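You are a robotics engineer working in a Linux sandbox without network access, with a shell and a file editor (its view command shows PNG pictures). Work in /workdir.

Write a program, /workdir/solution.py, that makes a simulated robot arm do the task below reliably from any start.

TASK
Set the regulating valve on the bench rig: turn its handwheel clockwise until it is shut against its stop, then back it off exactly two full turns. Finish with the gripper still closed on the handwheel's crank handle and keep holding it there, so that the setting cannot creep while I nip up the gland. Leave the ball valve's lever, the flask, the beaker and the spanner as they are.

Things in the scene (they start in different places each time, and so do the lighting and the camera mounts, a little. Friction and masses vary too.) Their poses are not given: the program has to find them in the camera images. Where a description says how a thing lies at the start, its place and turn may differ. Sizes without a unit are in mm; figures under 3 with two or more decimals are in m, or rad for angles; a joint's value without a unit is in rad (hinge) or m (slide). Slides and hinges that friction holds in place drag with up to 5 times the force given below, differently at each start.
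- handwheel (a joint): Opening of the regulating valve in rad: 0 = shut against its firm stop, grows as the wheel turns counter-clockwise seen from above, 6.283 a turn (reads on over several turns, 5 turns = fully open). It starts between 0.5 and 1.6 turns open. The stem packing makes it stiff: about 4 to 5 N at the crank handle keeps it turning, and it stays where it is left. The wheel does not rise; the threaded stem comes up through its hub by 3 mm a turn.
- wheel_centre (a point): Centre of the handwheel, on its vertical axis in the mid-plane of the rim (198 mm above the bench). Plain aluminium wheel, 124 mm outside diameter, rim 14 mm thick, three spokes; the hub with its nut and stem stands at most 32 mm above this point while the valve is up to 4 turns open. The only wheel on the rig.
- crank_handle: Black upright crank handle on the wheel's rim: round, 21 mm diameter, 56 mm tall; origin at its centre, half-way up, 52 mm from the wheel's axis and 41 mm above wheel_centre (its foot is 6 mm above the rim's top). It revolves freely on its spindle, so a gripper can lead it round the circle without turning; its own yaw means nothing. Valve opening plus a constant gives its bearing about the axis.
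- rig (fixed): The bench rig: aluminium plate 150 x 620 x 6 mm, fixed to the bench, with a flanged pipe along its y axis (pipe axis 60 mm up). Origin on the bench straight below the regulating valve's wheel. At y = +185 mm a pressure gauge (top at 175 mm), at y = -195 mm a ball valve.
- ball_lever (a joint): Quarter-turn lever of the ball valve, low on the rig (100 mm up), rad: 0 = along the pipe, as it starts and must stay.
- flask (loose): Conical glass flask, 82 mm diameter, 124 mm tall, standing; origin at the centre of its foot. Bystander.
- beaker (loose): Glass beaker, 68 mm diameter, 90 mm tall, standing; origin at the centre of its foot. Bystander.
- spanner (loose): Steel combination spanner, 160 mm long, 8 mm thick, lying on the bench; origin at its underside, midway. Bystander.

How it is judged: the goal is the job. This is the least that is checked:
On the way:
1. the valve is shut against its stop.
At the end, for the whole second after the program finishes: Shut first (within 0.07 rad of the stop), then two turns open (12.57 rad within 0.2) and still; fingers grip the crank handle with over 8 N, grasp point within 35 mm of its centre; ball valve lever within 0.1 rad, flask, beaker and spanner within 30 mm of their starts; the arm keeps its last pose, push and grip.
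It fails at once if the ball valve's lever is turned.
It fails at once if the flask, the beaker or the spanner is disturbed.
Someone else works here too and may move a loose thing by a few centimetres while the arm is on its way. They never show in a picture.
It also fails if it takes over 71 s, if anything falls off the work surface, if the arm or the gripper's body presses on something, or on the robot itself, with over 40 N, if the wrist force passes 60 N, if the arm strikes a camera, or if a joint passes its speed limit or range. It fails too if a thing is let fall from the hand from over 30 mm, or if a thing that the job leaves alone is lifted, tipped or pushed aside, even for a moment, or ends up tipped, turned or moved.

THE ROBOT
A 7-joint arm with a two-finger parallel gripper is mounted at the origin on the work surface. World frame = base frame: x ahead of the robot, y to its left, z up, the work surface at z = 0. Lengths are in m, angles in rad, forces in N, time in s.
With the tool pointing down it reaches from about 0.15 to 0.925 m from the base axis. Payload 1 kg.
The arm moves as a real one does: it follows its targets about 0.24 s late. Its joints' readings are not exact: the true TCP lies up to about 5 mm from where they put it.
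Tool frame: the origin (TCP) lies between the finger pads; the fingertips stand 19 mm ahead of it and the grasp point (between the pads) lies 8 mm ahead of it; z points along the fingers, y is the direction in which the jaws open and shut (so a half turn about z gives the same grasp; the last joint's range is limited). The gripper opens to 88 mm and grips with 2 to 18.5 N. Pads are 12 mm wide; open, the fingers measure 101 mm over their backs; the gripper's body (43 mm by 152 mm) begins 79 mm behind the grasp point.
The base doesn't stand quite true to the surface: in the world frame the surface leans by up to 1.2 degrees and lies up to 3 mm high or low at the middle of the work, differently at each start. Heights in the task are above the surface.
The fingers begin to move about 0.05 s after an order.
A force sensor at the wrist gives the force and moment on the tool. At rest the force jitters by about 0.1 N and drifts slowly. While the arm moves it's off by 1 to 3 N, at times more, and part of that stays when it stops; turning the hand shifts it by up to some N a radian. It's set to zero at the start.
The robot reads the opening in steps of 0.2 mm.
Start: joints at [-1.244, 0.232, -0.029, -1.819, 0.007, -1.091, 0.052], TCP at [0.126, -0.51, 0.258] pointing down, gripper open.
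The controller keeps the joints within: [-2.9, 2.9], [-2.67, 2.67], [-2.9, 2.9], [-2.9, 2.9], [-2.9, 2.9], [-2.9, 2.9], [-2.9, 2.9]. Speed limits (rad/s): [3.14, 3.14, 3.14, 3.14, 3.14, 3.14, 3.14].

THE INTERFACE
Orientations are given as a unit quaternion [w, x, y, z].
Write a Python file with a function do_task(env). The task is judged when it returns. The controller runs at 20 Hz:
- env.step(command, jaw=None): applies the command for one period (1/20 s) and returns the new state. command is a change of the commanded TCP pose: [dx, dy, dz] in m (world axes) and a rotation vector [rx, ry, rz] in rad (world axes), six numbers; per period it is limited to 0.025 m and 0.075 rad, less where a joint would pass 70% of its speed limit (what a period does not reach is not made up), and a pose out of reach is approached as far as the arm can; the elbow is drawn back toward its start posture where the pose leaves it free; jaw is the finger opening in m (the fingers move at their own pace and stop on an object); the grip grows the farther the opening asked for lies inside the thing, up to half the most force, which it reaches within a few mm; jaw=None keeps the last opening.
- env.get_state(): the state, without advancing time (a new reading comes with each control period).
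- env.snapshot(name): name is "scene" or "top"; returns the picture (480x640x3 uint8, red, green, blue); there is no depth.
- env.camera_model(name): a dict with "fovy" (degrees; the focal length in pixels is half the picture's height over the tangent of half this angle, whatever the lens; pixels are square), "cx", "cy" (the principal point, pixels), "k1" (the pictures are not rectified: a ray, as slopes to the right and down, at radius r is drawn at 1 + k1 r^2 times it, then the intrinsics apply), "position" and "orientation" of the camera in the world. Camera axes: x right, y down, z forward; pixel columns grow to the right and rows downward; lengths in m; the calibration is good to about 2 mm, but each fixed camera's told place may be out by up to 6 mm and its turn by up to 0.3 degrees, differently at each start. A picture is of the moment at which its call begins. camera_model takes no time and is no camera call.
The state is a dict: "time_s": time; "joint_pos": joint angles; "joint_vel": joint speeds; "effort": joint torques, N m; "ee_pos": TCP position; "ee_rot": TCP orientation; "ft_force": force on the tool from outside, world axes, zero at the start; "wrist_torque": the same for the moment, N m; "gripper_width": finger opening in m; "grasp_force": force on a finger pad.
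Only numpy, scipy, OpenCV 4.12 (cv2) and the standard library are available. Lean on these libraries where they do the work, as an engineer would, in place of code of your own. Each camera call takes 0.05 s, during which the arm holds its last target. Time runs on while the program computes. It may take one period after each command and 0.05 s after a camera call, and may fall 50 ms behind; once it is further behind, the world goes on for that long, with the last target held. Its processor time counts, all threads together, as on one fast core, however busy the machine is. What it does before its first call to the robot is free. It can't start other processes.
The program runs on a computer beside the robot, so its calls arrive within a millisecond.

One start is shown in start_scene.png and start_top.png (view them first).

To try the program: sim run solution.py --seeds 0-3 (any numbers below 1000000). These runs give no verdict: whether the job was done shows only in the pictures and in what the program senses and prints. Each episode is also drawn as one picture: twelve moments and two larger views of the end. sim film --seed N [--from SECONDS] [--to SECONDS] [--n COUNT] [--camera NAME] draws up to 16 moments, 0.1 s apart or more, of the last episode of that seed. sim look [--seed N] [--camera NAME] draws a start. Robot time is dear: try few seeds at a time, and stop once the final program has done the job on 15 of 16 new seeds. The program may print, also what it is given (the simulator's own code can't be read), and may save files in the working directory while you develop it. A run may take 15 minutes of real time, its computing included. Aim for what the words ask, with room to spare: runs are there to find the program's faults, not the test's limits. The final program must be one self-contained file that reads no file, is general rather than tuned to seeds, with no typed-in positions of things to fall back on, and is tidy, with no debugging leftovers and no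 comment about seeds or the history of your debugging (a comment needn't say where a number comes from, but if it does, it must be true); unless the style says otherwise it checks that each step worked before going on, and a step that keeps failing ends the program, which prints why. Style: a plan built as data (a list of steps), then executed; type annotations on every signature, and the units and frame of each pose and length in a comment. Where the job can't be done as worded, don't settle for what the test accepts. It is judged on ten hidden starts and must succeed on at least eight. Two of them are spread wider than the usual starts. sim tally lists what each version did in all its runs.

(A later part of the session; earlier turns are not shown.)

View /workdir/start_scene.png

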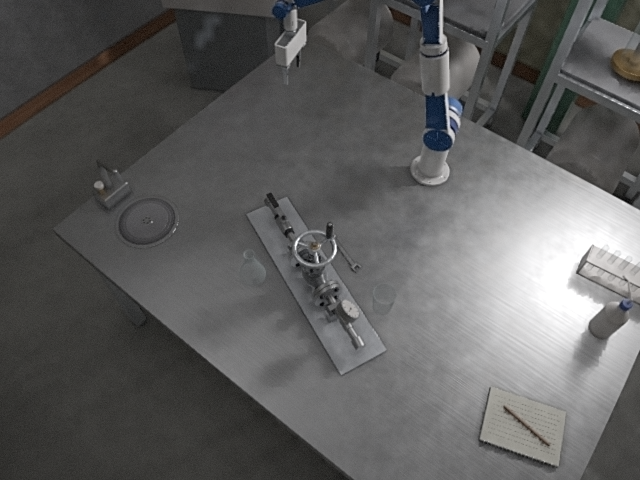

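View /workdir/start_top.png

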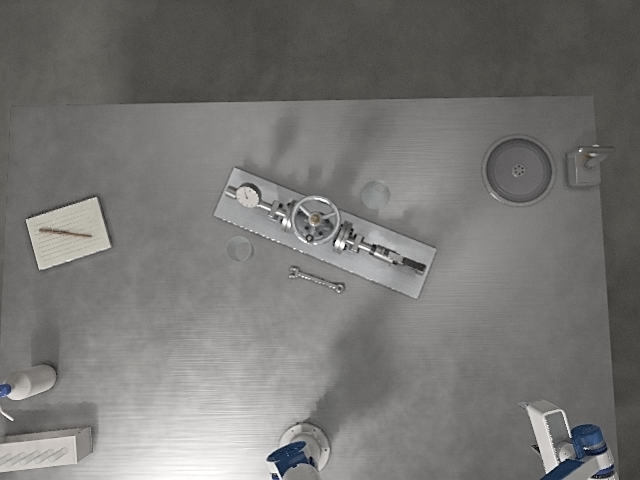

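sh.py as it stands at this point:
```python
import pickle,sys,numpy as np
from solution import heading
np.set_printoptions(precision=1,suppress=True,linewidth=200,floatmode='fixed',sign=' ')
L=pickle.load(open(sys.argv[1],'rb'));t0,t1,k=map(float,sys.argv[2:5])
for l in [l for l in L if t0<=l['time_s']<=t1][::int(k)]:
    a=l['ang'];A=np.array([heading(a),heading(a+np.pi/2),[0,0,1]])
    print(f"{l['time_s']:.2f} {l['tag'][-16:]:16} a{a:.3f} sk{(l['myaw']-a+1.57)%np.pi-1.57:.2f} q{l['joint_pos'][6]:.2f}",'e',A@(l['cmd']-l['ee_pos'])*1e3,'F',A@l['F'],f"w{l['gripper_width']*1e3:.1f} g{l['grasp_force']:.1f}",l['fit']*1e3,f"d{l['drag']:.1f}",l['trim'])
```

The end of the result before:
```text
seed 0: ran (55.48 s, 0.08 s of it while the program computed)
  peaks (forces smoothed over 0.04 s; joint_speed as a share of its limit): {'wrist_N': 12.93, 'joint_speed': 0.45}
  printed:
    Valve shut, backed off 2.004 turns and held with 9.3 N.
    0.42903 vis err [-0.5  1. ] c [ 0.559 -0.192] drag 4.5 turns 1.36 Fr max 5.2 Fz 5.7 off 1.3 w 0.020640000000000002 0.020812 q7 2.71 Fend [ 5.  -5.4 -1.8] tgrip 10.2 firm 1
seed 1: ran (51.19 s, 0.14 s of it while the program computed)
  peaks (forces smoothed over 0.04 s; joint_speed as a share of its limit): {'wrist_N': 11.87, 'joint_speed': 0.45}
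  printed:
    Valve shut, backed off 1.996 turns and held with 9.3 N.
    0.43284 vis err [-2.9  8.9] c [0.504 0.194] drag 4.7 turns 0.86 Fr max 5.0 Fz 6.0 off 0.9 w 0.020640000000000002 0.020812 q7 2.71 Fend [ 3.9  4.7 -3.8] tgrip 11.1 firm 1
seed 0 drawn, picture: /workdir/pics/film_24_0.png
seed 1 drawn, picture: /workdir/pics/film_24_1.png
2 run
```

```bash
cd /workdir; python3 sh.py logs/0.42903.pkl 3.5 20 3; python3 sh.py logs/0.42903.pkl 27 36 2;python3 sh.py logs/0.42903.pkl 51 56 2
```

View /workdir/pics/film_24_1.png

```text
3.53 straddle/wait    a1.344 sk1.53 q0.16 e [ 4.4 -4.1 -0.8] F [-0.3  0.8 -0.7] w70.0 g0.0 [ 558.3 -190.6    0.0] d4.5 [ 0.0  0.0]
3.68 straddle/wait    a1.344 sk1.56 q0.14 e [ 1.6 -1.2 -0.8] F [-0.5  0.7 -0.1] w70.0 g0.0 [ 558.3 -190.6    0.0] d4.5 [ 0.0  0.0]
3.83 ddle/settle/wait a1.344 sk1.57 q0.12 e [ 1.1 -0.4 -0.8] F [-0.0 -0.0  0.2] w70.0 g0.0 [ 558.3 -190.6    0.0] d4.5 [ 0.0  0.0]
3.98 ddle/settle/wait a1.344 sk1.57 q0.12 e [ 0.8 -0.0 -0.8] F [ 0.0  0.1  0.2] w70.0 g0.0 [ 558.3 -190.6    0.0] d4.5 [ 0.0  0.0]
4.13 straddle/move    a1.344 sk1.57 q0.11 e [-0.1  0.0 -2.9] F [-0.0  0.0  0.4] w70.0 g0.0 [ 558.3 -190.6    0.0] d4.5 [ 0.0  0.0]
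4.28 straddle/move    a1.344 sk1.57 q0.11 e [-0.2  0.5 -9.4] F [ 0.0 -0.0 -0.1] w70.0 g0.0 [ 558.3 -190.6    0.0] d4.5 [ 0.0  0.0]
4.43 straddle/move    a1.344 sk1.57 q0.11 e [ -0.2   1.0 -15.3] F [ 0.0 -0.0  0.3] w70.0 g0.0 [ 558.3 -190.6    0.0] d4.5 [ 0.0  0.0]
4.58 straddle/move    a1.344 sk1.57 q0.10 e [ -0.1   0.6 -18.3] F [ 0.0  0.0  0.1] w70.0 g0.0 [ 558.3 -190.6    0.0] d4.5 [ 0.0  0.0]
4.73 straddle/move    a1.344 sk1.57 q0.10 e [ -0.1   0.4 -19.3] F [ 0.0 -0.0  0.5] w70.0 g0.0 [ 558.3 -190.6    0.0] d4.5 [ 0.0  0.0]
4.88 straddle/move    a1.344 sk1.57 q0.10 e [ -0.1   0.3 -18.0] F [ 0.0 -0.0  0.4] w70.0 g0.0 [ 558.3 -190.6    0.0] d4.5 [ 0.0  0.0]
5.03 straddle/move    a1.344 sk1.57 q0.10 e [ -0.2   0.2 -14.3] F [-0.0 -0.0  0.0] w70.0 g0.0 [ 558.3 -190.6    0.0] d4.5 [ 0.0  0.0]
5.18 straddle/move    a1.344 sk1.57 q0.10 e [-0.3  0.2 -8.0] F [-0.0  0.1 -0.1] w70.0 g0.0 [ 558.3 -190.6    0.0] d4.5 [ 0.0  0.0]
5.33 ddle/settle/wait a1.344 sk1.57 q0.10 e [-0.3  0.2 -2.7] F [ 0.0  0.0 -0.1] w70.0 g0.0 [ 558.3 -190.6    0.0] d4.5 [ 0.0  0.0]
5.48 ddle/settle/wait a1.344 sk1.57 q0.09 e [-0.3  0.3 -0.9] F [-0.0 -0.0  0.2] w70.0 g0.0 [ 558.3 -190.6    0.0] d4.5 [ 0.0  0.0]
5.63 take_hold/pinch  a1.344 sk1.57 q0.09 e [-0.3  0.0 -0.1] F [-0.0  0.0  0.2] w66.9 g0.0 [ 558.3 -190.6    0.0] d4.5 [ 0.0  0.0]
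5.78 take_hold/pinch  a1.344 sk1.57 q0.09 e [-0.3 -0.5  0.6] F [-0.0 -0.0  0.2] w61.1 g0.0 [ 558.3 -190.6    0.0] d4.5 [ 0.0  0.0]
5.93 take_hold/pinch  a1.344 sk1.57 q0.09 e [-0.3 -0.4  0.6] F [-0.0 -0.0  0.0] w55.0 g0.0 [ 558.3 -190.6    0.0] d4.5 [ 0.0  0.0]
6.08 take_hold/pinch  a1.344 sk1.57 q0.08 e [-0.3 -0.0  0.3] F [ 0.0  0.0 -0.1] w49.2 g0.0 [ 558.3 -190.6    0.0] d4.5 [ 0.0  0.0]
6.23 take_hold/pinch  a1.344 sk1.57 q0.08 e [-0.3  0.1  0.2] F [ 0.0 -0.0  0.1] w43.2 g0.0 [ 558.3 -190.6    0.0] d4.5 [ 0.0  0.0]
6.38 take_hold/pinch  a1.344 sk1.57 q0.08 e [-0.3  0.2  0.1] F [ 0.0  0.0 -0.1] w37.2 g0.0 [ 558.3 -190.6    0.0] d4.5 [ 0.0  0.0]
6.53 take_hold/pinch  a1.344 sk1.57 q0.08 e [-0.3  0.2  0.1] F [ 0.0 -0.0  0.2] w31.1 g0.0 [ 558.3 -190.6    0.0] d4.5 [ 0.0  0.0]
6.68 take_hold/pinch  a1.344 sk1.57 q0.07 e [-0.3  0.2  0.1] F [ 0.0 -0.0 -0.1] w25.1 g0.0 [ 558.3 -190.6    0.0] d4.5 [ 0.0  0.0]
6.83 take_hold/pinch  a1.344 sk1.57 q0.07 e [ 0.5  0.2  0.1] F [-1.1 -0.0 -0.1] w20.8 g9.2 [ 558.3 -190.6    0.0] d4.5 [ 0.0  0.0]
6.98 take_hold/pinch  a1.344 sk1.57 q0.07 e [-0.2  0.2  0.1] F [-1.5 -0.0 -0.1] w20.8 g9.2 [ 558.3 -190.6    0.0] d4.5 [ 0.0  0.0]
7.13 take_hold/pinch  a1.344 sk1.57 q0.07 e [-0.9  0.2  0.1] F [-1.4 -0.1 -0.3] w20.8 g9.2 [ 558.3 -190.6    0.0] d4.5 [ 0.0  0.0]
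7.28 take_hold/pinch  a1.344 sk1.57 q0.07 e [-1.5  0.2  0.1] F [-0.8  0.1  0.1] w20.8 g9.2 [ 558.3 -190.6    0.0] d4.5 [ 0.0  0.0]
7.43 take_hold/wait   a1.344 sk-1.57 q0.06 e [-2.0  0.3  0.0] F [ 0.0 -0.0  0.1] w32.3 g0.0 [ 558.1 -191.5    0.0] d4.5 [ 0.0  0.0]
7.58 take_hold/move   a1.344 sk-1.55 q0.04 e [-1.4  0.3  0.0] F [ 0.1 -0.0 -0.1] w48.8 g0.0 [ 558.1 -191.5    0.0] d4.5 [ 0.0  0.0]
7.73 take_hold/move   a1.344 sk-1.43 q-0.08 e [-0.5  1.2  0.1] F [-0.0 -0.0  0.3] w49.9 g0.0 [ 558.1 -191.5    0.0] d4.5 [ 0.0  0.0]
7.88 take_hold/move   a1.344 sk-1.24 q-0.25 e [-0.6  1.4  0.6] F [-0.1 -0.0  0.7] w50.1 g0.0 [ 558.1 -191.5    0.0] d4.5 [ 0.0  0.0]
8.03 take_hold/move   a1.344 sk-1.04 q-0.45 e [-0.5  1.4  0.6] F [-0.3 -0.1 -0.2] w50.1 g0.0 [ 558.1 -191.5    0.0] d4.5 [ 0.0  0.0]
8.18 take_hold/move   a1.344 sk-0.83 q-0.65 e [-0.5  1.4  0.6] F [-0.5 -0.2  0.2] w50.1 g0.0 [ 558.1 -191.5    0.0] d4.5 [ 0.0  0.0]
8.33 take_hold/move   a1.344 sk-0.62 q-0.85 e [-0.5  1.5  0.6] F [-0.6 -0.3  0.5] w50.1 g0.0 [ 558.1 -191.5    0.0] d4.5 [ 0.0  0.0]
8.48 take_hold/move   a1.344 sk-0.40 q-1.06 e [-0.7  1.5  0.6] F [-0.8 -0.3  0.5] w50.1 g0.0 [ 558.1 -191.5    0.0] d4.5 [ 0.0  0.0]
8.63 hold/settle/wait a1.344 sk-0.19 q-1.26 e [-0.9  1.6  0.6] F [-0.0  0.0 -0.1] w50.1 g0.0 [ 558.1 -191.5    0.0] d4.5 [ 0.0  0.0]
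8.78 hold/settle/wait a1.344 sk-0.07 q-1.38 e [-1.0  1.6  0.6] F [-0.0  0.0  0.3] w50.1 g0.0 [ 558.1 -191.5    0.0] d4.5 [ 0.0  0.0]
8.93 take_hold/pinch  a1.344 sk-0.02 q-1.43 e [-1.3  1.3  0.6] F [-0.0  0.0  0.3] w48.7 g0.0 [ 558.1 -191.5    0.0] d4.5 [ 0.0  0.0]
9.08 take_hold/pinch  a1.344 sk-0.01 q-1.45 e [-0.6  0.4  0.8] F [-0.0  0.0  0.4] w43.2 g0.0 [ 558.1 -191.5    0.0] d4.5 [ 0.0  0.0]
9.23 take_hold/pinch  a1.344 sk-0.00 q-1.46 e [-0.4 -0.2  0.7] F [-0.0  0.0  0.3] w37.2 g0.0 [ 558.1 -191.5    0.0] d4.5 [ 0.0  0.0]
9.38 take_hold/pinch  a1.344 sk-0.00 q-1.47 e [-0.4  0.0 -0.2] F [ 0.0 -0.0  0.2] w31.1 g0.0 [ 558.1 -191.5    0.0] d4.5 [ 0.0  0.0]
9.53 take_hold/pinch  a1.344 sk-0.00 q-1.47 e [-0.4  0.1 -0.8] F [-0.0 -0.0  0.0] w25.1 g0.0 [ 558.1 -191.5    0.0] d4.5 [ 0.0  0.0]
9.68 take_hold/pinch  a1.344 sk-0.00 q-1.47 e [-0.3 -0.4 -0.7] F [ 0.2  4.2  3.2] w20.8 g9.3 [ 558.1 -191.5    0.0] d4.5 [ 0.0  0.0]
9.83 take_hold/pinch  a1.344 sk-0.00 q-1.48 e [-0.3  1.2 -0.7] F [ 0.2  5.1  5.0] w20.8 g9.3 [ 558.1 -191.5    0.0] d4.5 [ 0.0  0.0]
9.98 take_hold/pinch  a1.344 sk-0.00 q-1.48 e [-0.3  2.6 -0.6] F [ 0.1  4.2  5.2] w20.8 g9.3 [ 558.1 -191.5    0.0] d4.5 [ 0.0  0.0]
10.13 take_hold/pinch  a1.344 sk-0.00 q-1.48 e [-0.3  3.6 -0.6] F [-0.1  2.6  5.1] w20.8 g9.3 [ 558.1 -191.5    0.0] d4.5 [ 0.0  0.0]
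10.28 shut/turn/stroke a1.345 sk-0.00 q-1.48 e [-0.4 -8.4  0.9] F [-0.2  2.0  3.9] w20.8 g9.3 [ 557.1 -191.0    0.0] d4.5 [-0.0  0.4]
10.43 shut/turn/stroke a1.315 sk-0.00 q-1.46 e [ -2.0 -13.9   1.2] F [ 0.2  5.5  4.6] w20.8 g9.3 [ 557.1 -191.0    0.0] d4.6 [-0.0  1.2]
10.58 shut/turn/stroke a1.194 sk0.03 q-1.38 e [ -3.6 -18.0   1.5] F [-0.0  5.6  4.2] w20.8 g9.3 [ 558.0 -191.2    0.0] d4.7 [-0.0  1.8]
10.73 shut/turn/stroke a1.022 sk0.07 q-1.26 e [ -4.0 -18.3   1.8] F [-0.6  5.7  3.2] w20.8 g9.3 [ 558.7 -191.4    0.1] d4.8 [-0.2  2.5]
10.88 shut/turn/stroke a0.824 sk0.10 q-1.11 e [ -4.1 -18.1   1.9] F [-1.3  5.6  3.5] w20.8 g9.3 [ 558.9 -191.5    0.1] d4.9 [-0.5  2.9]
11.03 shut/turn/stroke a0.632 sk0.12 q-0.96 e [ -4.2 -18.2   1.9] F [-1.9  5.7  3.1] w20.8 g9.3 [ 558.9 -191.5    0.1] d5.0 [-1.1  3.4]
11.18 shut/turn/stroke a0.447 sk0.13 q-0.81 e [ -4.3 -18.6   1.8] F [-2.2  5.7  2.1] w20.8 g9.3 [ 559.0 -191.6    0.1] d5.1 [-1.8  3.8]
11.33 shut/turn/stroke a0.266 sk0.13 q-0.65 e [ -4.4 -19.0   1.6] F [-2.5  5.6  2.7] w20.8 g9.3 [ 559.0 -191.6    0.2] d5.2 [-2.6  4.2]
11.48 shut/turn/stroke a0.088 sk0.13 q-0.50 e [ -4.4 -19.2   1.3] F [-2.6  5.4  2.0] w20.8 g9.3 [ 559.0 -191.6    0.2] d5.2 [-3.5  4.5]
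11.63 shut/turn/stroke a-0.083 sk0.12 q-0.35 e [ -4.4 -19.5   1.0] F [-2.3  5.4  3.9] w20.8 g9.3 [ 559.0 -191.6    0.2] d5.2 [-4.3  4.9]
11.78 shut/turn/stroke a-0.247 sk0.11 q-0.19 e [ -4.5 -19.7   0.8] F [-0.5  5.2  2.1] w20.8 g9.3 [ 559.0 -191.6    0.2] d5.2 [-5.0  5.4]
11.93 shut/turn/stroke a-0.407 sk0.09 q-0.04 e [ -4.6 -19.8   0.7] F [ 0.5  5.0  1.1] w20.8 g9.3 [ 559.0 -191.6    0.1] d5.2 [-5.1  5.7]
12.08 shut/turn/stroke a-0.567 sk0.07 q0.12 e [ -4.9 -19.9   0.6] F [ 1.1  4.8 -1.1] w20.8 g9.2 [ 559.0 -191.6    0.1] d5.1 [-5.1  5.7]
12.23 shut/turn/stroke a-0.733 sk0.05 q0.28 e [ -5.1 -19.6   0.6] F [ 1.3  4.6  1.9] w20.8 g9.2 [ 559.0 -191.6    0.1] d5.1 [-4.7  5.5]
12.38 shut/turn/stroke a-0.900 sk0.04 q0.44 e [ -5.1 -18.7   0.8] F [ 2.5  4.4  0.1] w20.8 g9.2 [ 559.0 -191.6    0.1] d5.0 [-4.3  5.8]
12.53 shut/turn/stroke a-1.078 sk0.04 q0.59 e [ -3.0 -12.7   0.9] F [ 2.9  4.0  0.1] w20.8 g9.3 [ 559.0 -191.6    0.1] d5.0 [-3.5  5.8]
12.68 shut/turn/stroke a-1.215 sk0.04 q0.72 e [-0.8 -4.9  1.1] F [ 2.4  3.7 -0.7] w20.8 g9.3 [ 559.0 -191.6    0.1] d4.8 [-2.8  5.8]
12.83 shut/turn/stroke a-1.259 sk0.01 q0.80 e [ 0.0 -4.0  1.2] F [ 1.2  3.5 -0.4] w20.8 g9.3 [ 559.0 -191.6    0.1] d4.7 [-2.1  5.7]
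12.98 shut/turn/stroke a-1.266 sk-0.02 q0.83 e [ 0.6 -3.2  1.2] F [ 2.4  4.1 -1.7] w20.8 g9.3 [ 559.0 -191.6    0.2] d4.7 [-1.6  5.6]
13.13 shut/turn/stroke a-1.294 sk0.01 q0.84 e [ 0.7 -8.2  1.2] F [ 2.1  4.3 -2.3] w20.8 g9.3 [ 559.0 -191.6    0.2] d4.7 [-1.0  5.3]
13.28 shut/turn/stroke a-1.354 sk0.03 q0.88 e [ 0.6 -8.9  1.1] F [ 1.2  4.3 -3.0] w20.8 g9.3 [ 558.9 -191.6    0.2] d4.7 [-0.5  4.9]
13.43 shut/turn/stroke a-1.442 sk0.05 q0.94 e [ 0.6 -9.1  0.9] F [ 1.9  4.1 -2.1] w20.8 g9.3 [ 558.9 -191.6    0.2] d4.6 [-0.2  4.5]
13.58 shut/turn/stroke a-1.522 sk0.05 q1.02 e [ 0.8 -9.3  0.8] F [ 0.8  4.1 -1.9] w20.8 g9.3 [ 558.9 -191.6    0.2] d4.6 [ 0.3  4.1]
13.73 shut/turn/stroke a-1.614 sk0.05 q1.10 e [ 0.6 -9.1  0.6] F [-0.3  4.1 -1.2] w20.8 g9.3 [ 558.9 -191.6    0.2] d4.5 [ 0.4  3.9]
13.88 shut/turn/stroke a-1.704 sk0.05 q1.19 e [ 0.1 -9.0  0.5] F [-0.6  3.9 -1.5] w20.8 g9.3 [ 558.9 -191.6    0.2] d4.4 [ 0.2  3.7]
14.03 shut/turn/stroke a-1.794 sk0.05 q1.28 e [-0.3 -8.8  0.4] F [-0.5  3.8 -0.9] w20.8 g9.3 [ 558.9 -191.6    0.3] d4.3 [ 0.1  3.6]
14.18 shut/turn/stroke a-1.885 sk0.05 q1.37 e [-0.8 -8.7  0.3] F [-0.2  3.7 -0.8] w20.8 g9.3 [ 558.9 -191.6    0.3] d4.3 [-0.1  3.4]
14.33 shut/turn/stroke a-1.976 sk0.05 q1.46 e [-1.1 -8.6  0.3] F [-0.1  3.6 -0.8] w20.8 g9.3 [ 558.8 -191.6    0.3] d4.2 [-0.2  3.3]
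14.48 shut/turn/stroke a-2.066 sk0.05 q1.55 e [-1.4 -8.6  0.2] F [-0.1  3.5 -0.7] w20.8 g9.3 [ 558.8 -191.6    0.3] d4.1 [-0.2  3.1]
14.63 shut/turn/stroke a-2.157 sk0.05 q1.64 e [-1.7 -8.7  0.1] F [-0.1  3.5 -1.1] w20.8 g9.3 [ 558.8 -191.6    0.3] d4.0 [-0.3  3.0]
14.78 shut/turn/stroke a-2.247 sk0.05 q1.74 e [-2.0 -8.8  0.1] F [-0.1  3.3 -0.2] w20.8 g9.3 [ 558.8 -191.6    0.3] d3.9 [-0.3  2.9]
14.93 shut/turn/stroke a-2.337 sk0.05 q1.83 e [-2.2 -8.9  0.1] F [-0.1  3.3 -0.9] w20.8 g9.3 [ 558.8 -191.6    0.3] d3.8 [-0.4  2.7]
15.08 shut/turn/stroke a-2.426 sk0.05 q1.93 e [-2.4 -9.1  0.1] F [-0.1  3.3 -0.4] w20.8 g9.3 [ 558.8 -191.6    0.3] d3.8 [-0.4  2.6]
15.23 shut/turn/stroke a-2.515 sk0.05 q2.02 e [-2.6 -9.3  0.1] F [-0.1  3.3 -0.8] w20.8 g9.3 [ 558.8 -191.6    0.3] d3.7 [-0.5  2.6]
15.38 shut/turn/stroke a-2.604 sk0.05 q2.12 e [-2.7 -9.6  0.1] F [-0.1  3.3 -0.4] w20.8 g9.3 [ 558.8 -191.6    0.3] d3.6 [-0.6  2.4]
15.53 shut/turn/stroke a-2.692 sk0.05 q2.22 e [-2.8 -9.9  0.1] F [-0.2  3.4 -0.6] w20.8 g9.3 [ 558.8 -191.6    0.3] d3.6 [-0.6  2.4]
15.68 shut/turn/stroke a-2.780 sk0.04 q2.31 e [ -2.9 -10.2   0.1] F [-0.2  3.3 -0.5] w20.8 g9.3 [ 558.8 -191.6    0.3] d3.5 [-0.7  2.3]
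15.83 shut/turn/stroke a-2.868 sk0.04 q2.41 e [ -2.9 -10.5   0.2] F [-0.1  3.4 -0.0] w20.8 g9.3 [ 558.8 -191.6    0.3] d3.5 [-0.8  2.3]
15.98 shut/turn/stroke a-2.956 sk0.04 q2.51 e [ -2.9 -10.8   0.2] F [-0.1  3.4 -0.1] w20.8 g9.3 [ 558.8 -191.6    0.3] d3.5 [-0.9  2.2]
16.13 shut/turn/stroke a-3.043 sk0.04 q2.61 e [-2.2 -5.2  0.2] F [-0.0  3.4 -0.2] w20.8 g9.3 [ 558.8 -191.6    0.3] d3.5 [-1.0  2.2]
16.28 shut/turn/stroke a-3.100 sk0.03 q2.67 e [-2.0 -3.5  0.2] F [ 0.0  3.1 -0.1] w20.8 g9.3 [ 558.8 -191.6    0.3] d3.5 [-1.0  2.2]
16.43 shut/turn/regrip a-3.102 sk0.01 q2.70 e [-0.3  0.1 -0.5] F [ 0.2  3.2 -0.6] w20.8 g9.3 [ 558.8 -191.6    0.3] d3.5 [-0.9  2.2]
16.58 shut/turn/regrip a-3.102 sk0.00 q2.70 e [-0.3  0.6 -0.5] F [ 1.8  3.3  1.4] w20.8 g9.3 [ 558.8 -191.6    0.3] d3.5 [-0.9  2.2]
16.73 shut/turn/regrip a-3.102 sk0.06 q2.65 e [ 1.4  4.3  0.6] F [ 0.1  0.0  0.3] w37.3 g0.0 [ 558.8 -191.6    0.3] d3.5 [-0.9  2.2]
16.88 shut/turn/regrip a-3.102 sk0.21 q2.52 e [ 1.4  4.3  0.7] F [ 0.1  0.1  0.3] w39.9 g0.0 [ 558.8 -191.6    0.3] d3.5 [-0.9  2.2]
17.03 shut/turn/regrip a-3.102 sk0.41 q2.33 e [ 1.3  4.2  0.7] F [ 0.1  0.0  1.0] w40.1 g0.0 [ 558.8 -191.6    0.3] d3.5 [-0.9  2.2]
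17.18 shut/turn/regrip a-3.102 sk0.62 q2.13 e [ 1.3  4.1  0.7] F [ 0.1 -0.0 -0.1] w40.1 g0.0 [ 558.8 -191.6    0.3] d3.5 [-0.9  2.2]
17.33 shut/turn/regrip a-3.102 sk0.84 q1.93 e [ 1.2  4.1  0.7] F [ 0.1  0.0 -0.4] w40.1 g0.0 [ 558.8 -191.6    0.3] d3.5 [-0.9  2.2]
17.48 shut/turn/regrip a-3.102 sk1.05 q1.72 e [ 1.2  4.1  0.6] F [ 0.1  0.0 -0.8] w40.1 g0.0 [ 558.8 -191.6    0.3] d3.5 [-0.9  2.2]
17.63 shut/turn/regrip a-3.102 sk1.27 q1.51 e [ 1.2  4.1  0.6] F [ 0.1  0.0 -0.6] w40.1 g0.0 [ 558.8 -191.6    0.3] d3.5 [-0.9  2.2]
17.78 shut/turn/regrip a-3.102 sk1.49 q1.30 e [ 1.2  4.1  0.6] F [ 0.0 -0.0  0.1] w40.1 g0.0 [ 558.8 -191.6    0.3] d3.5 [-0.9  2.2]
17.93 shut/turn/regrip a-3.102 sk-1.43 q1.09 e [ 1.2  4.1  0.6] F [ 0.0  0.0  0.6] w40.1 g0.0 [ 558.8 -191.6    0.3] d3.5 [-0.9  2.2]
18.08 shut/turn/regrip a-3.102 sk-1.21 q0.88 e [ 1.2  4.1  0.5] F [ 0.0 -0.0 -0.2] w40.1 g0.0 [ 558.8 -191.6    0.3] d3.5 [-0.9  2.2]
18.23 shut/turn/regrip a-3.102 sk-0.99 q0.67 e [ 1.2  4.0  0.5] F [ 0.0  0.0 -0.3] w40.1 g0.0 [ 558.8 -191.6    0.3] d3.5 [-0.9  2.2]
18.38 shut/turn/regrip a-3.102 sk-0.77 q0.46 e [ 1.2  4.0  0.5] F [-0.0  0.0  0.8] w40.1 g0.0 [ 558.8 -191.6    0.3] d3.5 [-0.9  2.2]
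18.53 shut/turn/regrip a-3.102 sk-0.55 q0.24 e [ 1.2  4.0  0.5] F [-0.0 -0.0  0.7] w40.1 g0.0 [ 558.8 -191.6    0.3] d3.5 [-0.9  2.2]
18.68 shut/turn/regrip a-3.102 sk-0.34 q0.03 e [ 1.2  4.0  0.5] F [ 0.0 -0.0  0.1] w40.1 g0.0 [ 558.8 -191.6    0.3] d3.5 [-0.9  2.2]
18.83 shut/turn/regrip a-3.102 sk-0.14 q-0.16 e [ 1.2  4.1  0.5] F [-0.0 -0.0  0.2] w40.1 g0.0 [ 558.8 -191.6    0.3] d3.5 [-0.9  2.2]
18.98 shut/turn/regrip a-3.102 sk-0.04 q-0.25 e [ 1.2  4.1  0.5] F [ 0.0  0.1 -0.3] w28.4 g0.2 [ 558.8 -191.6    0.3] d3.5 [-0.9  2.2]
19.13 shut/turn/stroke a-3.148 sk0.03 q-0.29 e [-0.5 -4.5  0.0] F [-2.2  2.5 -1.8] w20.8 g9.3 [ 558.8 -191.6   -0.8] d3.4 [-0.2 -0.1]
19.28 shut/turn/stroke a-3.158 sk0.03 q-0.28 e [-1.4 -9.3  0.2] F [-1.7  4.2 -2.4] w20.8 g9.3 [ 558.8 -191.6   -0.8] d3.4 [-0.9 -0.4]
19.43 shut/turn/stroke a-3.238 sk0.06 q-0.22 e [-1.4 -9.5  0.2] F [ 0.3  4.2 -0.2] w20.8 g9.3 [ 558.8 -191.6   -0.8] d3.5 [-1.1 -0.7]
19.58 shut/turn/stroke a-3.339 sk0.08 q-0.14 e [-1.2 -8.9  0.3] F [-2.2  4.3 -1.9] w20.8 g9.3 [ 558.8 -191.6   -0.8] d3.6 [-1.3 -0.8]
19.73 shut/turn/stroke a-3.442 sk0.10 q-0.05 e [-1.4 -8.5  0.4] F [-3.5  4.3 -3.0] w20.8 g9.3 [ 558.8 -191.6   -0.8] d3.7 [-2.3 -1.2]
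19.88 shut/turn/stroke a-3.530 sk0.10 q0.05 e [-1.7 -8.5  0.6] F [-2.8  4.2 -3.1] w20.8 g9.3 [ 558.8 -191.6   -0.8] d3.8 [-3.2 -1.7]
27.03 shut/turn/regrip a-6.117 sk-0.15 q-0.15 e [ 0.2  2.6  0.2] F [ 0.0  0.0  0.5] w40.1 g0.0 [ 558.8 -191.6   -0.9] d5.5 [-2.8  0.8]
27.13 shut/turn/regrip a-6.117 sk-0.08 q-0.22 e [ 0.2  2.6  0.2] F [-0.0 -0.0  0.1] w35.9 g0.0 [ 558.8 -191.6   -0.9] d5.5 [-2.8  0.8]
27.23 shut/turn/regrip a-6.117 sk-0.04 q-0.26 e [ 0.2  1.6  0.4] F [-0.2  0.9  1.4] w20.8 g8.9 [ 558.8 -191.6   -0.9] d5.5 [-2.8  0.8]
< truncated lines 114-120 >
...1.5]
28.03 shut/turn/stroke a-6.521 sk0.11 q-0.08 e [ -0.5 -10.0   0.2] F [-0.3  5.0 -1.8] w20.8 g9.2 [ 558.8 -191.6   -0.2] d5.2 [ 0.8 -1.7]
28.13 shut/turn/stroke a-6.581 sk0.11 q-0.03 e [ -0.4 -10.0   0.0] F [-0.5  5.0 -2.2] w20.8 g9.2 [ 558.8 -191.6   -0.2] d5.2 [ 0.7 -1.9]
28.23 shut/turn/stroke a-6.642 sk0.11 q0.02 e [ -0.4 -10.0  -0.1] F [-0.7  4.9 -2.4] w20.8 g9.2 [ 558.8 -191.6   -0.1] d5.1 [ 0.6 -2.1]
28.33 shut/turn/stroke a-6.703 sk0.11 q0.07 e [ -0.5 -10.0  -0.3] F [-0.8  4.9 -1.5] w20.8 g9.2 [ 558.8 -191.6   -0.1] d5.1 [ 0.4 -2.3]
28.43 shut/turn/stroke a-6.763 sk0.11 q0.11 e [-0.5 -9.9 -0.5] F [-1.1  4.8 -1.4] w20.8 g9.2 [ 558.8 -191.6   -0.1] d5.1 [ 0.2 -2.5]
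28.53 shut/turn/stroke a-6.823 sk0.11 q0.16 e [-0.6 -9.9 -0.7] F [-1.3  4.6 -1.1] w20.8 g9.2 [ 558.8 -191.6   -0.1] d5.1 [-0.1 -2.6]
28.63 shut/turn/stroke a-6.883 sk0.11 q0.21 e [-0.7 -9.8 -0.9] F [-1.5  4.6 -1.5] w20.8 g9.2 [ 558.8 -191.6   -0.1] d5.0 [-0.4 -2.8]
28.73 shut/turn/stroke a-6.941 sk0.11 q0.26 e [-0.9 -9.8 -1.1] F [-1.9  4.4 -2.6] w20.8 g9.2 [ 558.8 -191.6   -0.2] d5.0 [-0.7 -2.9]
28.83 shut/turn/stroke a-6.996 sk0.11 q0.31 e [ -1.2 -10.0  -1.4] F [-2.5  4.3 -1.5] w20.8 g9.2 [ 558.8 -191.6   -0.2] d4.9 [-1.2 -3.2]
28.93 shut/turn/stroke a-7.048 sk0.10 q0.37 e [ -1.7 -10.2  -1.5] F [-3.4  4.2  1.5] w20.6 g9.2 [ 558.8 -191.6   -0.2] d4.8 [-1.8 -3.2]
29.03 shut/turn/stroke a-7.096 sk0.09 q0.42 e [ -2.3 -10.4  -1.7] F [-3.2  4.3  1.8] w20.6 g9.2 [ 558.8 -191.6   -0.1] d4.8 [-2.5 -3.1]
29.13 shut/turn/stroke a-7.148 sk0.08 q0.47 e [ -2.7 -10.3  -1.8] F [-2.6  4.2  1.9] w20.6 g9.2 [ 558.8 -191.6   -0.1] d4.7 [-3.1 -2.9]
29.23 shut/turn/stroke a-7.203 sk0.07 q0.52 e [ -3.1 -10.7  -1.8] F [-1.3  6.2  0.3] w20.6 g9.2 [ 558.8 -191.6   -0.2] d4.7 [-3.6 -2.7]
29.33 shut/turn/stroke a-7.223 sk0.04 q0.57 e [ -3.6 -13.5  -1.9] F [ 2.2  9.4 -1.4] w20.6 g9.3 [ 558.8 -191.6   -0.2] d4.7 [-3.7 -2.8]
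29.43 stands_firm/lead a-7.225 sk-0.01 q0.62 e [-0.9 -8.4 -2.4] F [ 4.1 12.0 -3.1] w20.6 g9.3 [ 558.8 -191.6   -0.2] d4.7 [-3.1 -3.0]
29.53 stands_firm/lead a-7.225 sk-0.02 q0.63 e [-0.4 -8.1 -2.2] F [ 4.2 11.6 -3.9] w20.6 g9.3 [ 558.8 -191.6   -0.2] d4.7 [-2.2 -3.3]
29.63 stands_firm/lead a-7.226 sk-0.01 q0.62 e [-0.1 -7.9 -2.1] F [ 2.7 10.7 -2.9] w20.6 g9.3 [ 558.8 -191.6   -0.3] d4.7 [-1.4 -3.7]
29.73 stands_firm/lead a-7.225 sk-0.00 q0.61 e [ 0.2 -7.8 -2.0] F [ 2.3 10.4 -2.5] w20.6 g9.3 [ 558.8 -191.6   -0.3] d4.7 [-0.9 -4.0]
29.83 stands_firm/lead a-7.225 sk0.00 q0.61 e [ 0.4 -7.7 -2.0] F [ 2.1 10.2 -3.2] w20.6 g9.3 [ 558.8 -191.6   -0.3] d4.7 [-0.5 -4.2]
29.93 stands_firm/lead a-7.225 sk0.00 q0.61 e [ 0.5 -7.6 -2.0] F [ 1.2  9.8 -2.3] w20.6 g9.3 [ 558.8 -191.6   -0.3] d4.7 [-0.1 -4.5]
30.03 stands_firm/lead a-7.225 sk0.00 q0.61 e [ 0.5 -7.5 -2.0] F [ 0.8  9.5 -2.1] w20.6 g9.3 [ 558.8 -191.6   -0.4] d4.7 [ 0.1 -4.7]
30.13 stands_firm/lead a-7.225 sk0.01 q0.61 e [ 0.5 -7.4 -2.0] F [ 0.4  9.4 -2.1] w20.6 g9.3 [ 558.8 -191.6   -0.4] d4.7 [ 0.3 -5.0]
30.23 stands_firm/lead a-7.225 sk0.01 q0.61 e [ 0.5 -7.4 -2.0] F [ 0.2  9.2 -1.8] w20.6 g9.3 [ 558.8 -191.6   -0.4] d4.7 [ 0.3 -5.1]
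30.33 stands_firm/lead a-7.225 sk0.01 q0.61 e [ 0.5 -7.3 -2.1] F [-0.0  9.1 -1.1] w20.6 g9.2 [ 558.8 -191.6   -0.4] d4.7 [ 0.4 -5.3]
30.43 _off/turn/stroke a-7.225 sk0.01 q0.61 e [-2.2  7.0 -0.4] F [ 0.2  8.2 -2.2] w20.6 g9.2 [ 558.8 -191.6   -0.4] d4.7 [ 0.4 -5.4]
30.53 _off/turn/stroke a-7.222 sk0.01 q0.61 e [-2.9 11.6 -0.5] F [-0.7  3.1 -1.0] w20.6 g9.2 [ 558.8 -191.6   -0.4] d4.7 [ 0.4 -5.6]
30.63 _off/turn/stroke a-7.219 sk0.02 q0.59 e [-4.4 17.6 -0.6] F [-1.1 -3.1  0.4] w20.6 g9.3 [ 558.8 -191.6   -0.4] d4.7 [ 0.2 -5.7]
30.73 _off/turn/stroke a-7.200 sk0.05 q0.56 e [-6.8 22.3 -0.8] F [-0.6 -4.0  1.1] w20.6 g9.3 [ 558.8 -191.6   -0.4] d4.7 [-0.0 -5.6]
30.83 _off/turn/stroke a-7.106 sk0.03 q0.50 e [-7.3 22.7 -1.0] F [ 0.4 -3.8  0.2] w20.6 g9.3 [ 558.8 -191.6   -0.4] d4.6 [-0.1 -5.5]
30.93 _off/turn/stroke a-6.983 sk0.00 q0.42 e [-7.0 22.7 -1.1] F [ 1.4 -3.7  0.5] w20.6 g9.3 [ 558.8 -191.6   -0.4] d4.5 [-0.0 -5.5]
31.03 _off/turn/stroke a-6.859 sk-0.02 q0.33 e [-6.5 22.8 -1.1] F [ 0.1 -4.1  2.7] w20.8 g9.3 [ 558.8 -191.6   -0.4] d4.5 [ 0.2 -5.4]
31.13 _off/turn/stroke a-6.733 sk-0.03 q0.23 e [-6.2 22.6 -1.3] F [-0.5 -3.8  2.3] w20.8 g9.3 [ 558.8 -191.6   -0.4] d4.4 [ 0.0 -5.2]
31.23 _off/turn/stroke a-6.611 sk-0.03 q0.13 e [-5.9 22.7 -1.4] F [ 0.5 -3.7  1.3] w20.8 g9.3 [ 558.8 -191.6   -0.4] d4.4 [-0.0 -5.0]
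31.33 _off/turn/stroke a-6.490 sk-0.03 q0.03 e [-5.5 22.7 -1.5] F [ 1.3 -3.6  1.9] w20.8 g9.3 [ 558.8 -191.6   -0.4] d4.3 [ 0.1 -4.9]
31.43 _off/turn/stroke a-6.368 sk-0.04 q-0.07 e [-5.0 22.5 -1.6] F [ 1.9 -3.5  1.5] w20.8 g9.3 [ 558.8 -191.6   -0.4] d4.2 [ 0.3 -4.7]
31.53 _off/turn/stroke a-6.242 sk-0.04 q-0.18 e [-4.3 22.2 -1.7] F [ 2.1 -3.5  1.6] w20.8 g9.3 [ 558.8 -191.6   -0.4] d4.2 [ 0.7 -4.6]
31.63 _off/turn/stroke a-6.115 sk-0.05 q-0.28 e [-3.6 22.0 -1.7] F [ 2.0 -3.5  1.2] w20.8 g9.3 [ 558.8 -191.6   -0.4] d4.1 [ 1.1 -4.5]
31.73 _off/turn/stroke a-5.988 sk-0.05 q-0.39 e [-2.9 21.7 -1.8] F [ 1.8 -3.6  1.8] w20.8 g9.3 [ 558.8 -191.6   -0.4] d4.1 [ 1.4 -4.4]
31.83 _off/turn/stroke a-5.863 sk-0.06 q-0.50 e [-2.3 21.4 -1.9] F [ 1.5 -3.6  0.9] w20.8 g9.3 [ 558.8 -191.6   -0.4] d4.0 [ 1.7 -4.2]
31.93 _off/turn/stroke a-5.738 sk-0.06 q-0.61 e [-1.8 21.2 -2.0] F [ 1.1 -3.7  0.8] w20.8 g9.3 [ 558.8 -191.6   -0.4] d4.0 [ 2.0 -4.1]
32.03 _off/turn/stroke a-5.615 sk-0.07 q-0.72 e [-1.4 20.9 -2.2] F [ 0.8 -3.6  1.8] w20.8 g9.3 [ 558.8 -191.6   -0.4] d4.0 [ 2.1 -4.0]
32.13 _off/turn/stroke a-5.492 sk-0.07 q-0.83 e [-1.1 20.5 -2.3] F [ 0.6 -3.7  1.9] w20.8 g9.3 [ 558.8 -191.6   -0.4] d3.9 [ 2.2 -3.9]
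32.23 _off/turn/stroke a-5.370 sk-0.07 q-0.94 e [-1.0 20.2 -2.4] F [ 0.3 -3.8  1.2] w20.8 g9.3 [ 558.8 -191.6   -0.4] d3.9 [ 2.3 -3.7]
32.33 _off/turn/stroke a-5.248 sk-0.07 q-1.06 e [-0.9 19.9 -2.5] F [ 0.3 -3.7  1.0] w20.8 g9.3 [ 558.8 -191.6   -0.4] d3.9 [ 2.3 -3.6]
32.43 _off/turn/stroke a-5.127 sk-0.07 q-1.18 e [-0.9 19.7 -2.6] F [ 0.2 -3.8  2.0] w20.8 g9.3 [ 558.8 -191.6   -0.4] d3.9 [ 2.3 -3.4]
32.53 _off/turn/stroke a-5.006 sk-0.07 q-1.30 e [-1.0 19.4 -2.6] F [ 0.2 -3.9  1.8] w20.8 g9.3 [ 558.8 -191.6   -0.4] d3.9 [ 2.3 -3.2]
32.63 _off/turn/stroke a-4.886 sk-0.07 q-1.42 e [-1.2 19.3 -2.7] F [ 0.3 -3.9  2.1] w20.8 g9.3 [ 558.8 -191.6   -0.4] d3.9 [ 2.3 -3.0]
32.73 _off/turn/stroke a-4.766 sk-0.07 q-1.54 e [-1.3 19.2 -2.7] F [ 0.4 -4.1  2.0] w20.8 g9.3 [ 558.8 -191.6   -0.4] d3.9 [ 2.3 -2.8]
32.83 _off/turn/stroke a-4.646 sk-0.07 q-1.67 e [-1.5 19.2 -2.6] F [ 0.5 -4.2  2.1] w20.8 g9.2 [ 558.8 -191.6   -0.4] d3.9 [ 2.4 -2.5]
32.93 _off/turn/stroke a-4.526 sk-0.07 q-1.80 e [-1.7 19.2 -2.6] F [ 0.8 -4.5  1.9] w20.8 g9.2 [ 558.8 -191.6   -0.4] d4.0 [ 2.4 -2.3]
33.03 _off/turn/stroke a-4.406 sk-0.07 q-1.93 e [-1.8 19.4 -2.5] F [ 1.1 -4.7  2.1] w20.8 g9.2 [ 558.8 -191.6   -0.4] d4.0 [ 2.5 -2.1]
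33.13 _off/turn/stroke a-4.286 sk-0.07 q-2.06 e [-1.8 19.5 -2.4] F [ 1.4 -5.0  1.8] w20.6 g9.2 [ 558.8 -191.6   -0.4] d4.1 [ 2.7 -1.9]
33.23 _off/turn/stroke a-4.165 sk-0.07 q-2.19 e [-1.8 19.7 -2.3] F [ 1.6 -5.2  2.9] w20.6 g9.2 [ 558.8 -191.6   -0.4] d4.2 [ 2.9 -1.6]
33.33 _off/turn/stroke a-4.043 sk-0.07 q-2.32 e [-1.2 18.3 -2.2] F [ 1.7 -5.4  3.0] w20.6 g9.2 [ 558.8 -191.6   -0.4] d4.3 [ 3.2 -1.4]
33.43 _off/turn/stroke a-3.925 sk-0.07 q-2.45 e [ 0.1 14.2 -2.1] F [ 1.2 -5.4  3.6] w20.6 g9.2 [ 558.8 -191.6   -0.4] d4.4 [ 3.5 -1.1]
33.53 _off/turn/stroke a-3.831 sk-0.06 q-2.55 e [ 1.4  8.2 -1.9] F [ 1.0 -5.5  3.3] w20.6 g9.2 [ 558.8 -191.6   -0.4] d4.5 [ 3.6 -0.7]
33.63 _off/turn/stroke a-3.767 sk-0.05 q-2.63 e [ 2.0  5.1 -1.9] F [ 1.4 -5.4  3.1] w20.6 g9.2 [ 558.8 -191.6   -0.4] d4.6 [ 3.8 -0.4]
33.73 _off/turn/stroke a-3.747 sk-0.03 q-2.67 e [ 2.2  4.6 -1.8] F [ 1.7 -5.5  3.6] w20.6 g9.2 [ 558.8 -191.6   -0.4] d4.7 [ 4.1 -0.1]
33.83 _off/turn/regrip a-3.737 sk-0.02 q-2.70 e [ 0.4 -0.6 -0.2] F [ 1.6 -5.7  4.7] w20.6 g9.3 [ 558.8 -191.6   -0.4] d4.7 [ 4.5  0.3]
33.93 _off/turn/regrip a-3.737 sk-0.01 q-2.70 e [ 0.4 -1.4 -0.2] F [-0.8 -5.6  3.8] w20.6 g9.3 [ 558.8 -191.6   -0.4] d4.7 [ 4.5  0.3]
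34.03 _off/turn/regrip a-3.737 sk-0.02 q-2.70 e [-0.5 -2.9  0.0] F [ 0.1  0.1  0.8] w24.8 g0.0 [ 558.8 -191.6   -0.4] d4.7 [ 4.5  0.3]
34.13 _off/turn/regrip a-3.737 sk-0.07 q-2.66 e [-1.0 -4.7  1.1] F [ 0.0  0.0  0.4] w37.3 g0.0 [ 558.8 -191.6   -0.4] d4.7 [ 4.5  0.3]
34.23 _off/turn/regrip a-3.737 sk-0.16 q-2.57 e [-1.1 -4.6  1.4] F [ 0.0  0.0  0.4] w39.7 g0.0 [ 558.8 -191.6   -0.4] d4.7 [ 4.5  0.3]
34.33 _off/turn/regrip a-3.737 sk-0.28 q-2.45 e [-0.9 -4.4  1.2] F [ 0.0 -0.0 -0.1] w39.9 g0.0 [ 558.8 -191.6   -0.4] d4.7 [ 4.5  0.3]
34.43 _off/turn/regrip a-3.737 sk-0.41 q-2.33 e [-0.9 -4.3  1.2] F [ 0.0  0.0  0.4] w40.1 g0.0 [ 558.8 -191.6   -0.4] d4.7 [ 4.5  0.3]
34.53 _off/turn/regrip a-3.737 sk-0.55 q-2.19 e [-0.9 -4.3  1.2] F [ 0.0 -0.0  0.5] w40.1 g0.0 [ 558.8 -191.6   -0.4] d4.7 [ 4.5  0.3]
34.63 _off/turn/regrip a-3.737 sk-0.69 q-2.06 e [-0.9 -4.2  1.2] F [ 0.1 -0.0  0.4] w40.1 g0.0 [ 558.8 -191.6   -0.4] d4.7 [ 4.5  0.3]
34.73 _off/turn/regrip a-3.737 sk-0.84 q-1.92 e [-0.9 -4.2  1.1] F [-0.0 -0.1  0.8] w40.1 g0.0 [ 558.8 -191.6   -0.4] d4.7 [ 4.5  0.3]
34.83 _off/turn/regrip a-3.737 sk-0.98 q-1.78 e [-0.9 -4.2  1.1] F [ 0.1 -0.0  0.8] w40.1 g0.0 [ 558.8 -191.6   -0.4] d4.7 [ 4.5  0.3]
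34.93 _off/turn/regrip a-3.737 sk-1.13 q-1.64 e [-0.9 -4.2  1.1] F [-0.0 -0.1 -0.1] w40.1 g0.0 [ 558.8 -191.6   -0.4] d4.7 [ 4.5  0.3]
35.03 _off/turn/regrip a-3.737 sk-1.28 q-1.50 e [-0.9 -4.2  1.1] F [ 0.1 -0.1 -0.3] w40.1 g0.0 [ 558.8 -191.6   -0.4] d4.7 [ 4.5  0.3]
35.13 _off/turn/regrip a-3.737 sk-1.42 q-1.36 e [-0.9 -4.2  1.1] F [-0.0 -0.0  0.5] w40.1 g0.0 [ 558.8 -191.6   -0.4] d4.7 [ 4.5  0.3]
35.23 _off/turn/regrip a-3.737 sk-1.57 q-1.22 e [-0.9 -4.2  1.1] F [-0.0 -0.0  0.7] w40.1 g0.0 [ 558.8 -191.6   -0.4] d4.7 [ 4.5  0.3]
35.33 _off/turn/regrip a-3.737 sk1.43 q-1.08 e [-0.9 -4.2  1.1] F [-0.0 -0.1  0.6] w40.1 g0.0 [ 558.8 -191.6   -0.4] d4.7 [ 4.5  0.3]
35.43 _off/turn/regrip a-3.737 sk1.28 q-0.94 e [-0.9 -4.2  1.1] F [ 0.0 -0.0  0.1] w40.1 g0.0 [ 558.8 -191.6   -0.4] d4.7 [ 4.5  0.3]
35.53 _off/turn/regrip a-3.737 sk1.14 q-0.80 e [-0.9 -4.2  1.1] F [ 0.0  0.0  0.6] w40.1 g0.0 [ 558.8 -191.6   -0.4] d4.7 [ 4.5  0.3]
35.63 _off/turn/regrip a-3.737 sk0.99 q-0.66 e [-0.9 -4.2  1.1] F [-0.0 -0.1 -0.1] w40.1 g0.0 [ 558.8 -191.6   -0.4] d4.7 [ 4.5  0.3]
35.73 _off/turn/regrip a-3.737 sk0.85 q-0.52 e [-0.9 -4.2  1.0] F [ 0.0 -0.0  0.3] w40.1 g0.0 [ 558.8 -191.6   -0.4] d4.7 [ 4.5  0.3]
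35.83 _off/turn/regrip a-3.737 sk0.70 q-0.38 e [-0.9 -4.2  1.0] F [ 0.0 -0.0 -0.1] w40.1 g0.0 [ 558.8 -191.6   -0.4] d4.7 [ 4.5  0.3]
35.93 _off/turn/regrip a-3.737 sk0.55 q-0.24 e [-0.9 -4.2  1.0] F [ 0.1  0.0  0.3] w40.1 g0.0 [ 558.8 -191.6   -0.4] d4.7 [ 4.5  0.3]
51.03 _off/turn/stroke a5.234 sk-0.02 q-2.32 e [-4.1  8.3  1.0] F [ 2.2 -3.2 -0.7] w20.6 g9.3 [ 558.8 -191.6    0.3] d4.4 [-1.8 -3.7]
51.13 _off/turn/stroke a5.270 sk0.00 q-2.37 e [-3.4  7.4  1.0] F [ 2.0 -2.9 -1.3] w20.6 g9.3 [ 558.8 -191.6    0.3] d4.4 [-1.4 -3.8]
51.23 _off/turn/stroke a5.274 sk0.03 q-2.40 e [-3.1  7.3  1.1] F [ 2.5 -3.3 -1.5] w20.6 g9.3 [ 558.8 -191.6    0.3] d4.4 [-1.0 -3.9]
51.33 k_off/relax/lead a5.284 sk0.04 q-2.42 e [-1.3 -0.9  0.5] F [ 2.7 -3.2 -2.1] w20.6 g9.3 [ 558.8 -191.6    0.3] d4.4 [-0.4 -4.1]
51.43 k_off/relax/lead a5.289 sk0.03 q-2.42 e [-0.9 -0.7  0.5] F [ 3.1 -1.7 -2.2] w20.6 g9.3 [ 558.8 -191.6    0.3] d4.4 [ 0.1 -4.3]
51.53 k_off/relax/lead a5.288 sk0.02 q-2.42 e [-0.4 -0.9  0.5] F [ 4.2 -0.9 -3.3] w20.6 g9.3 [ 558.8 -191.6    0.3] d4.4 [ 0.8 -4.5]
51.63 k_off/relax/lead a5.287 sk0.01 q-2.41 e [ 0.2 -1.2  0.6] F [ 5.7  0.1 -5.1] w20.6 g9.3 [ 558.8 -191.6    0.3] d4.4 [ 1.7 -4.9]
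51.73 k_off/relax/lead a5.286 sk0.01 q-2.41 e [ 1.0 -1.6  0.7] F [ 5.0  0.2 -4.9] w20.6 g9.3 [ 558.8 -191.6    0.3] d4.4 [ 2.8 -5.4]
51.83 k_off/relax/lead a5.286 sk0.00 q-2.41 e [ 1.6 -1.9  0.7] F [ 4.0  0.2 -4.5] w20.6 g9.3 [ 558.8 -191.6    0.3] d4.4 [ 3.8 -5.9]
51.93 _off/turn/stroke a5.286 sk0.00 q-2.42 e [ 1.1  3.6  1.5] F [ 3.5  0.6 -5.1] w20.6 g9.3 [ 558.8 -191.6    0.3] d4.4 [ 4.6 -6.4]
52.03 _off/turn/stroke a5.286 sk0.00 q-2.42 e [ 1.1  7.4  1.4] F [ 2.4 -1.2 -5.2] w20.6 g9.3 [ 558.8 -191.6    0.3] d4.4 [ 5.2 -6.9]
52.13 _off/turn/stroke a5.288 sk0.01 q-2.43 e [ 1.3  4.5  1.4] F [-0.1 -4.0 -3.3] w20.6 g9.3 [ 558.8 -191.6    0.3] d4.4 [ 5.6 -7.3]
52.23 _off/turn/stroke a5.317 sk0.00 q-2.44 e [ 1.3  2.2  1.2] F [-0.3 -3.8 -4.5] w20.6 g9.3 [ 558.8 -191.6    0.3] d4.3 [ 5.5 -7.7]
52.33 _off/turn/stroke a5.349 sk-0.02 q-2.46 e [ 1.2  1.0  0.9] F [-0.7 -3.9 -5.0] w20.6 g9.3 [ 558.8 -191.6    0.3] d4.3 [ 5.4 -8.2]
52.43 k_off/relax/lead a5.361 sk-0.02 q-2.46 e [ 1.8 -2.8  0.0] F [-1.4 -4.0 -5.1] w20.6 g9.3 [ 558.8 -191.6    0.3] d4.3 [ 5.3 -8.7]
52.53 k_off/relax/lead a5.369 sk-0.02 q-2.47 e [ 1.4 -2.5 -0.3] F [-2.7 -3.6 -4.3] w20.6 g9.3 [ 558.8 -191.6    0.3] d4.3 [ 4.9 -9.2]
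52.63 k_off/relax/lead a5.368 sk-0.01 q-2.49 e [ 0.8 -2.4 -0.6] F [-4.2 -3.6 -3.3] w20.6 g9.3 [ 558.8 -191.6    0.3] d4.3 [ 4.3 -9.6]
52.73 k_off/relax/lead a5.368 sk-0.00 q-2.49 e [ 0.1 -2.3 -0.9] F [-4.4 -3.7 -3.2] w20.6 g9.3 [ 558.8 -191.6    0.3] d4.3 [  3.5 -10.0]
52.83 k_off/relax/lead a5.368 sk-0.00 q-2.50 e [-0.7 -2.1 -1.2] F [-4.3 -3.8 -2.8] w20.6 g9.3 [ 558.8 -191.6    0.3] d4.3 [  2.6 -10.3]
52.93 k_off/relax/lead a5.368 sk0.00 q-2.50 e [-1.4 -2.0 -1.5] F [-4.0 -4.0 -1.3] w20.6 g9.3 [ 558.8 -191.6    0.4] d4.3 [  1.7 -10.5]
53.03 hold/relax/lead  a5.368 sk0.00 q-2.50 e [-2.0 -1.8 -1.8] F [-3.6 -4.1 -0.1] w20.6 g9.3 [ 558.8 -191.6    0.4] d4.3 [  0.9 -10.6]
53.13 hold/relax/lead  a5.368 sk0.00 q-2.51 e [-2.5 -1.7 -1.9] F [-2.9 -4.1 -0.2] w20.6 g9.3 [ 558.8 -191.6    0.4] d4.3 [  0.2 -10.6]
53.23 hold/relax/lead  a5.368 sk0.00 q-2.51 e [-2.9 -1.6 -2.1] F [-1.4 -3.6  0.4] w20.6 g9.2 [ 558.8 -191.6    0.4] d4.3 [ -0.3 -10.6]
53.33 hold/relax/lead  a5.368 sk0.00 q-2.51 e [-3.0 -1.5 -2.1] F [ 0.6 -2.8  0.6] w20.6 g9.2 [ 558.8 -191.6    0.4] d4.3 [ -0.5 -10.5]
53.43 hold/relax/lead  a5.367 sk0.00 q-2.51 e [-2.8 -1.6 -2.0] F [ 2.3 -2.1  1.4] w20.6 g9.3 [ 558.8 -191.6    0.3] d4.3 [ -0.3 -10.5]
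53.53 hold/relax/lead  a5.367 sk0.00 q-2.51 e [-2.3 -1.7 -1.8] F [ 4.4 -1.1  0.5] w20.6 g9.3 [ 558.8 -191.6    0.3] d4.3 [  0.3 -10.3]
53.63 hold/wait        a5.366 sk0.00 q-2.51 e [-1.9 -1.7 -1.7] F [ 6.2 -0.1 -0.1] w20.6 g9.3 [ 558.8 -191.6    0.3] d4.3 [  1.3 -10.3]
53.73 hold/wait        a5.366 sk0.00 q-2.51 e [-1.9 -1.7 -1.7] F [ 7.4  0.7 -1.1] w20.6 g9.3 [ 558.8 -191.6    0.3] d4.3 [  1.3 -10.3]
53.83 hold/wait        a5.366 sk0.00 q-2.51 e [-1.9 -1.7 -1.8] F [ 7.8  1.0 -1.9] w20.6 g9.3 [ 558.8 -191.6    0.3] d4.3 [  1.3 -10.3]
53.93 hold/wait        a5.366 sk0.00 q-2.51 e [-1.9 -1.7 -1.7] F [ 7.4  0.7 -1.6] w20.6 g9.3 [ 558.8 -191.6    0.3] d4.3 [  1.3 -10.3]
54.03 hold/wait        a5.366 sk0.00 q-2.51 e [-1.9 -1.7 -1.7] F [ 7.3  0.8 -1.6] w20.6 g9.3 [ 558.8 -191.6    0.3] d4.3 [  1.3 -10.3]
```

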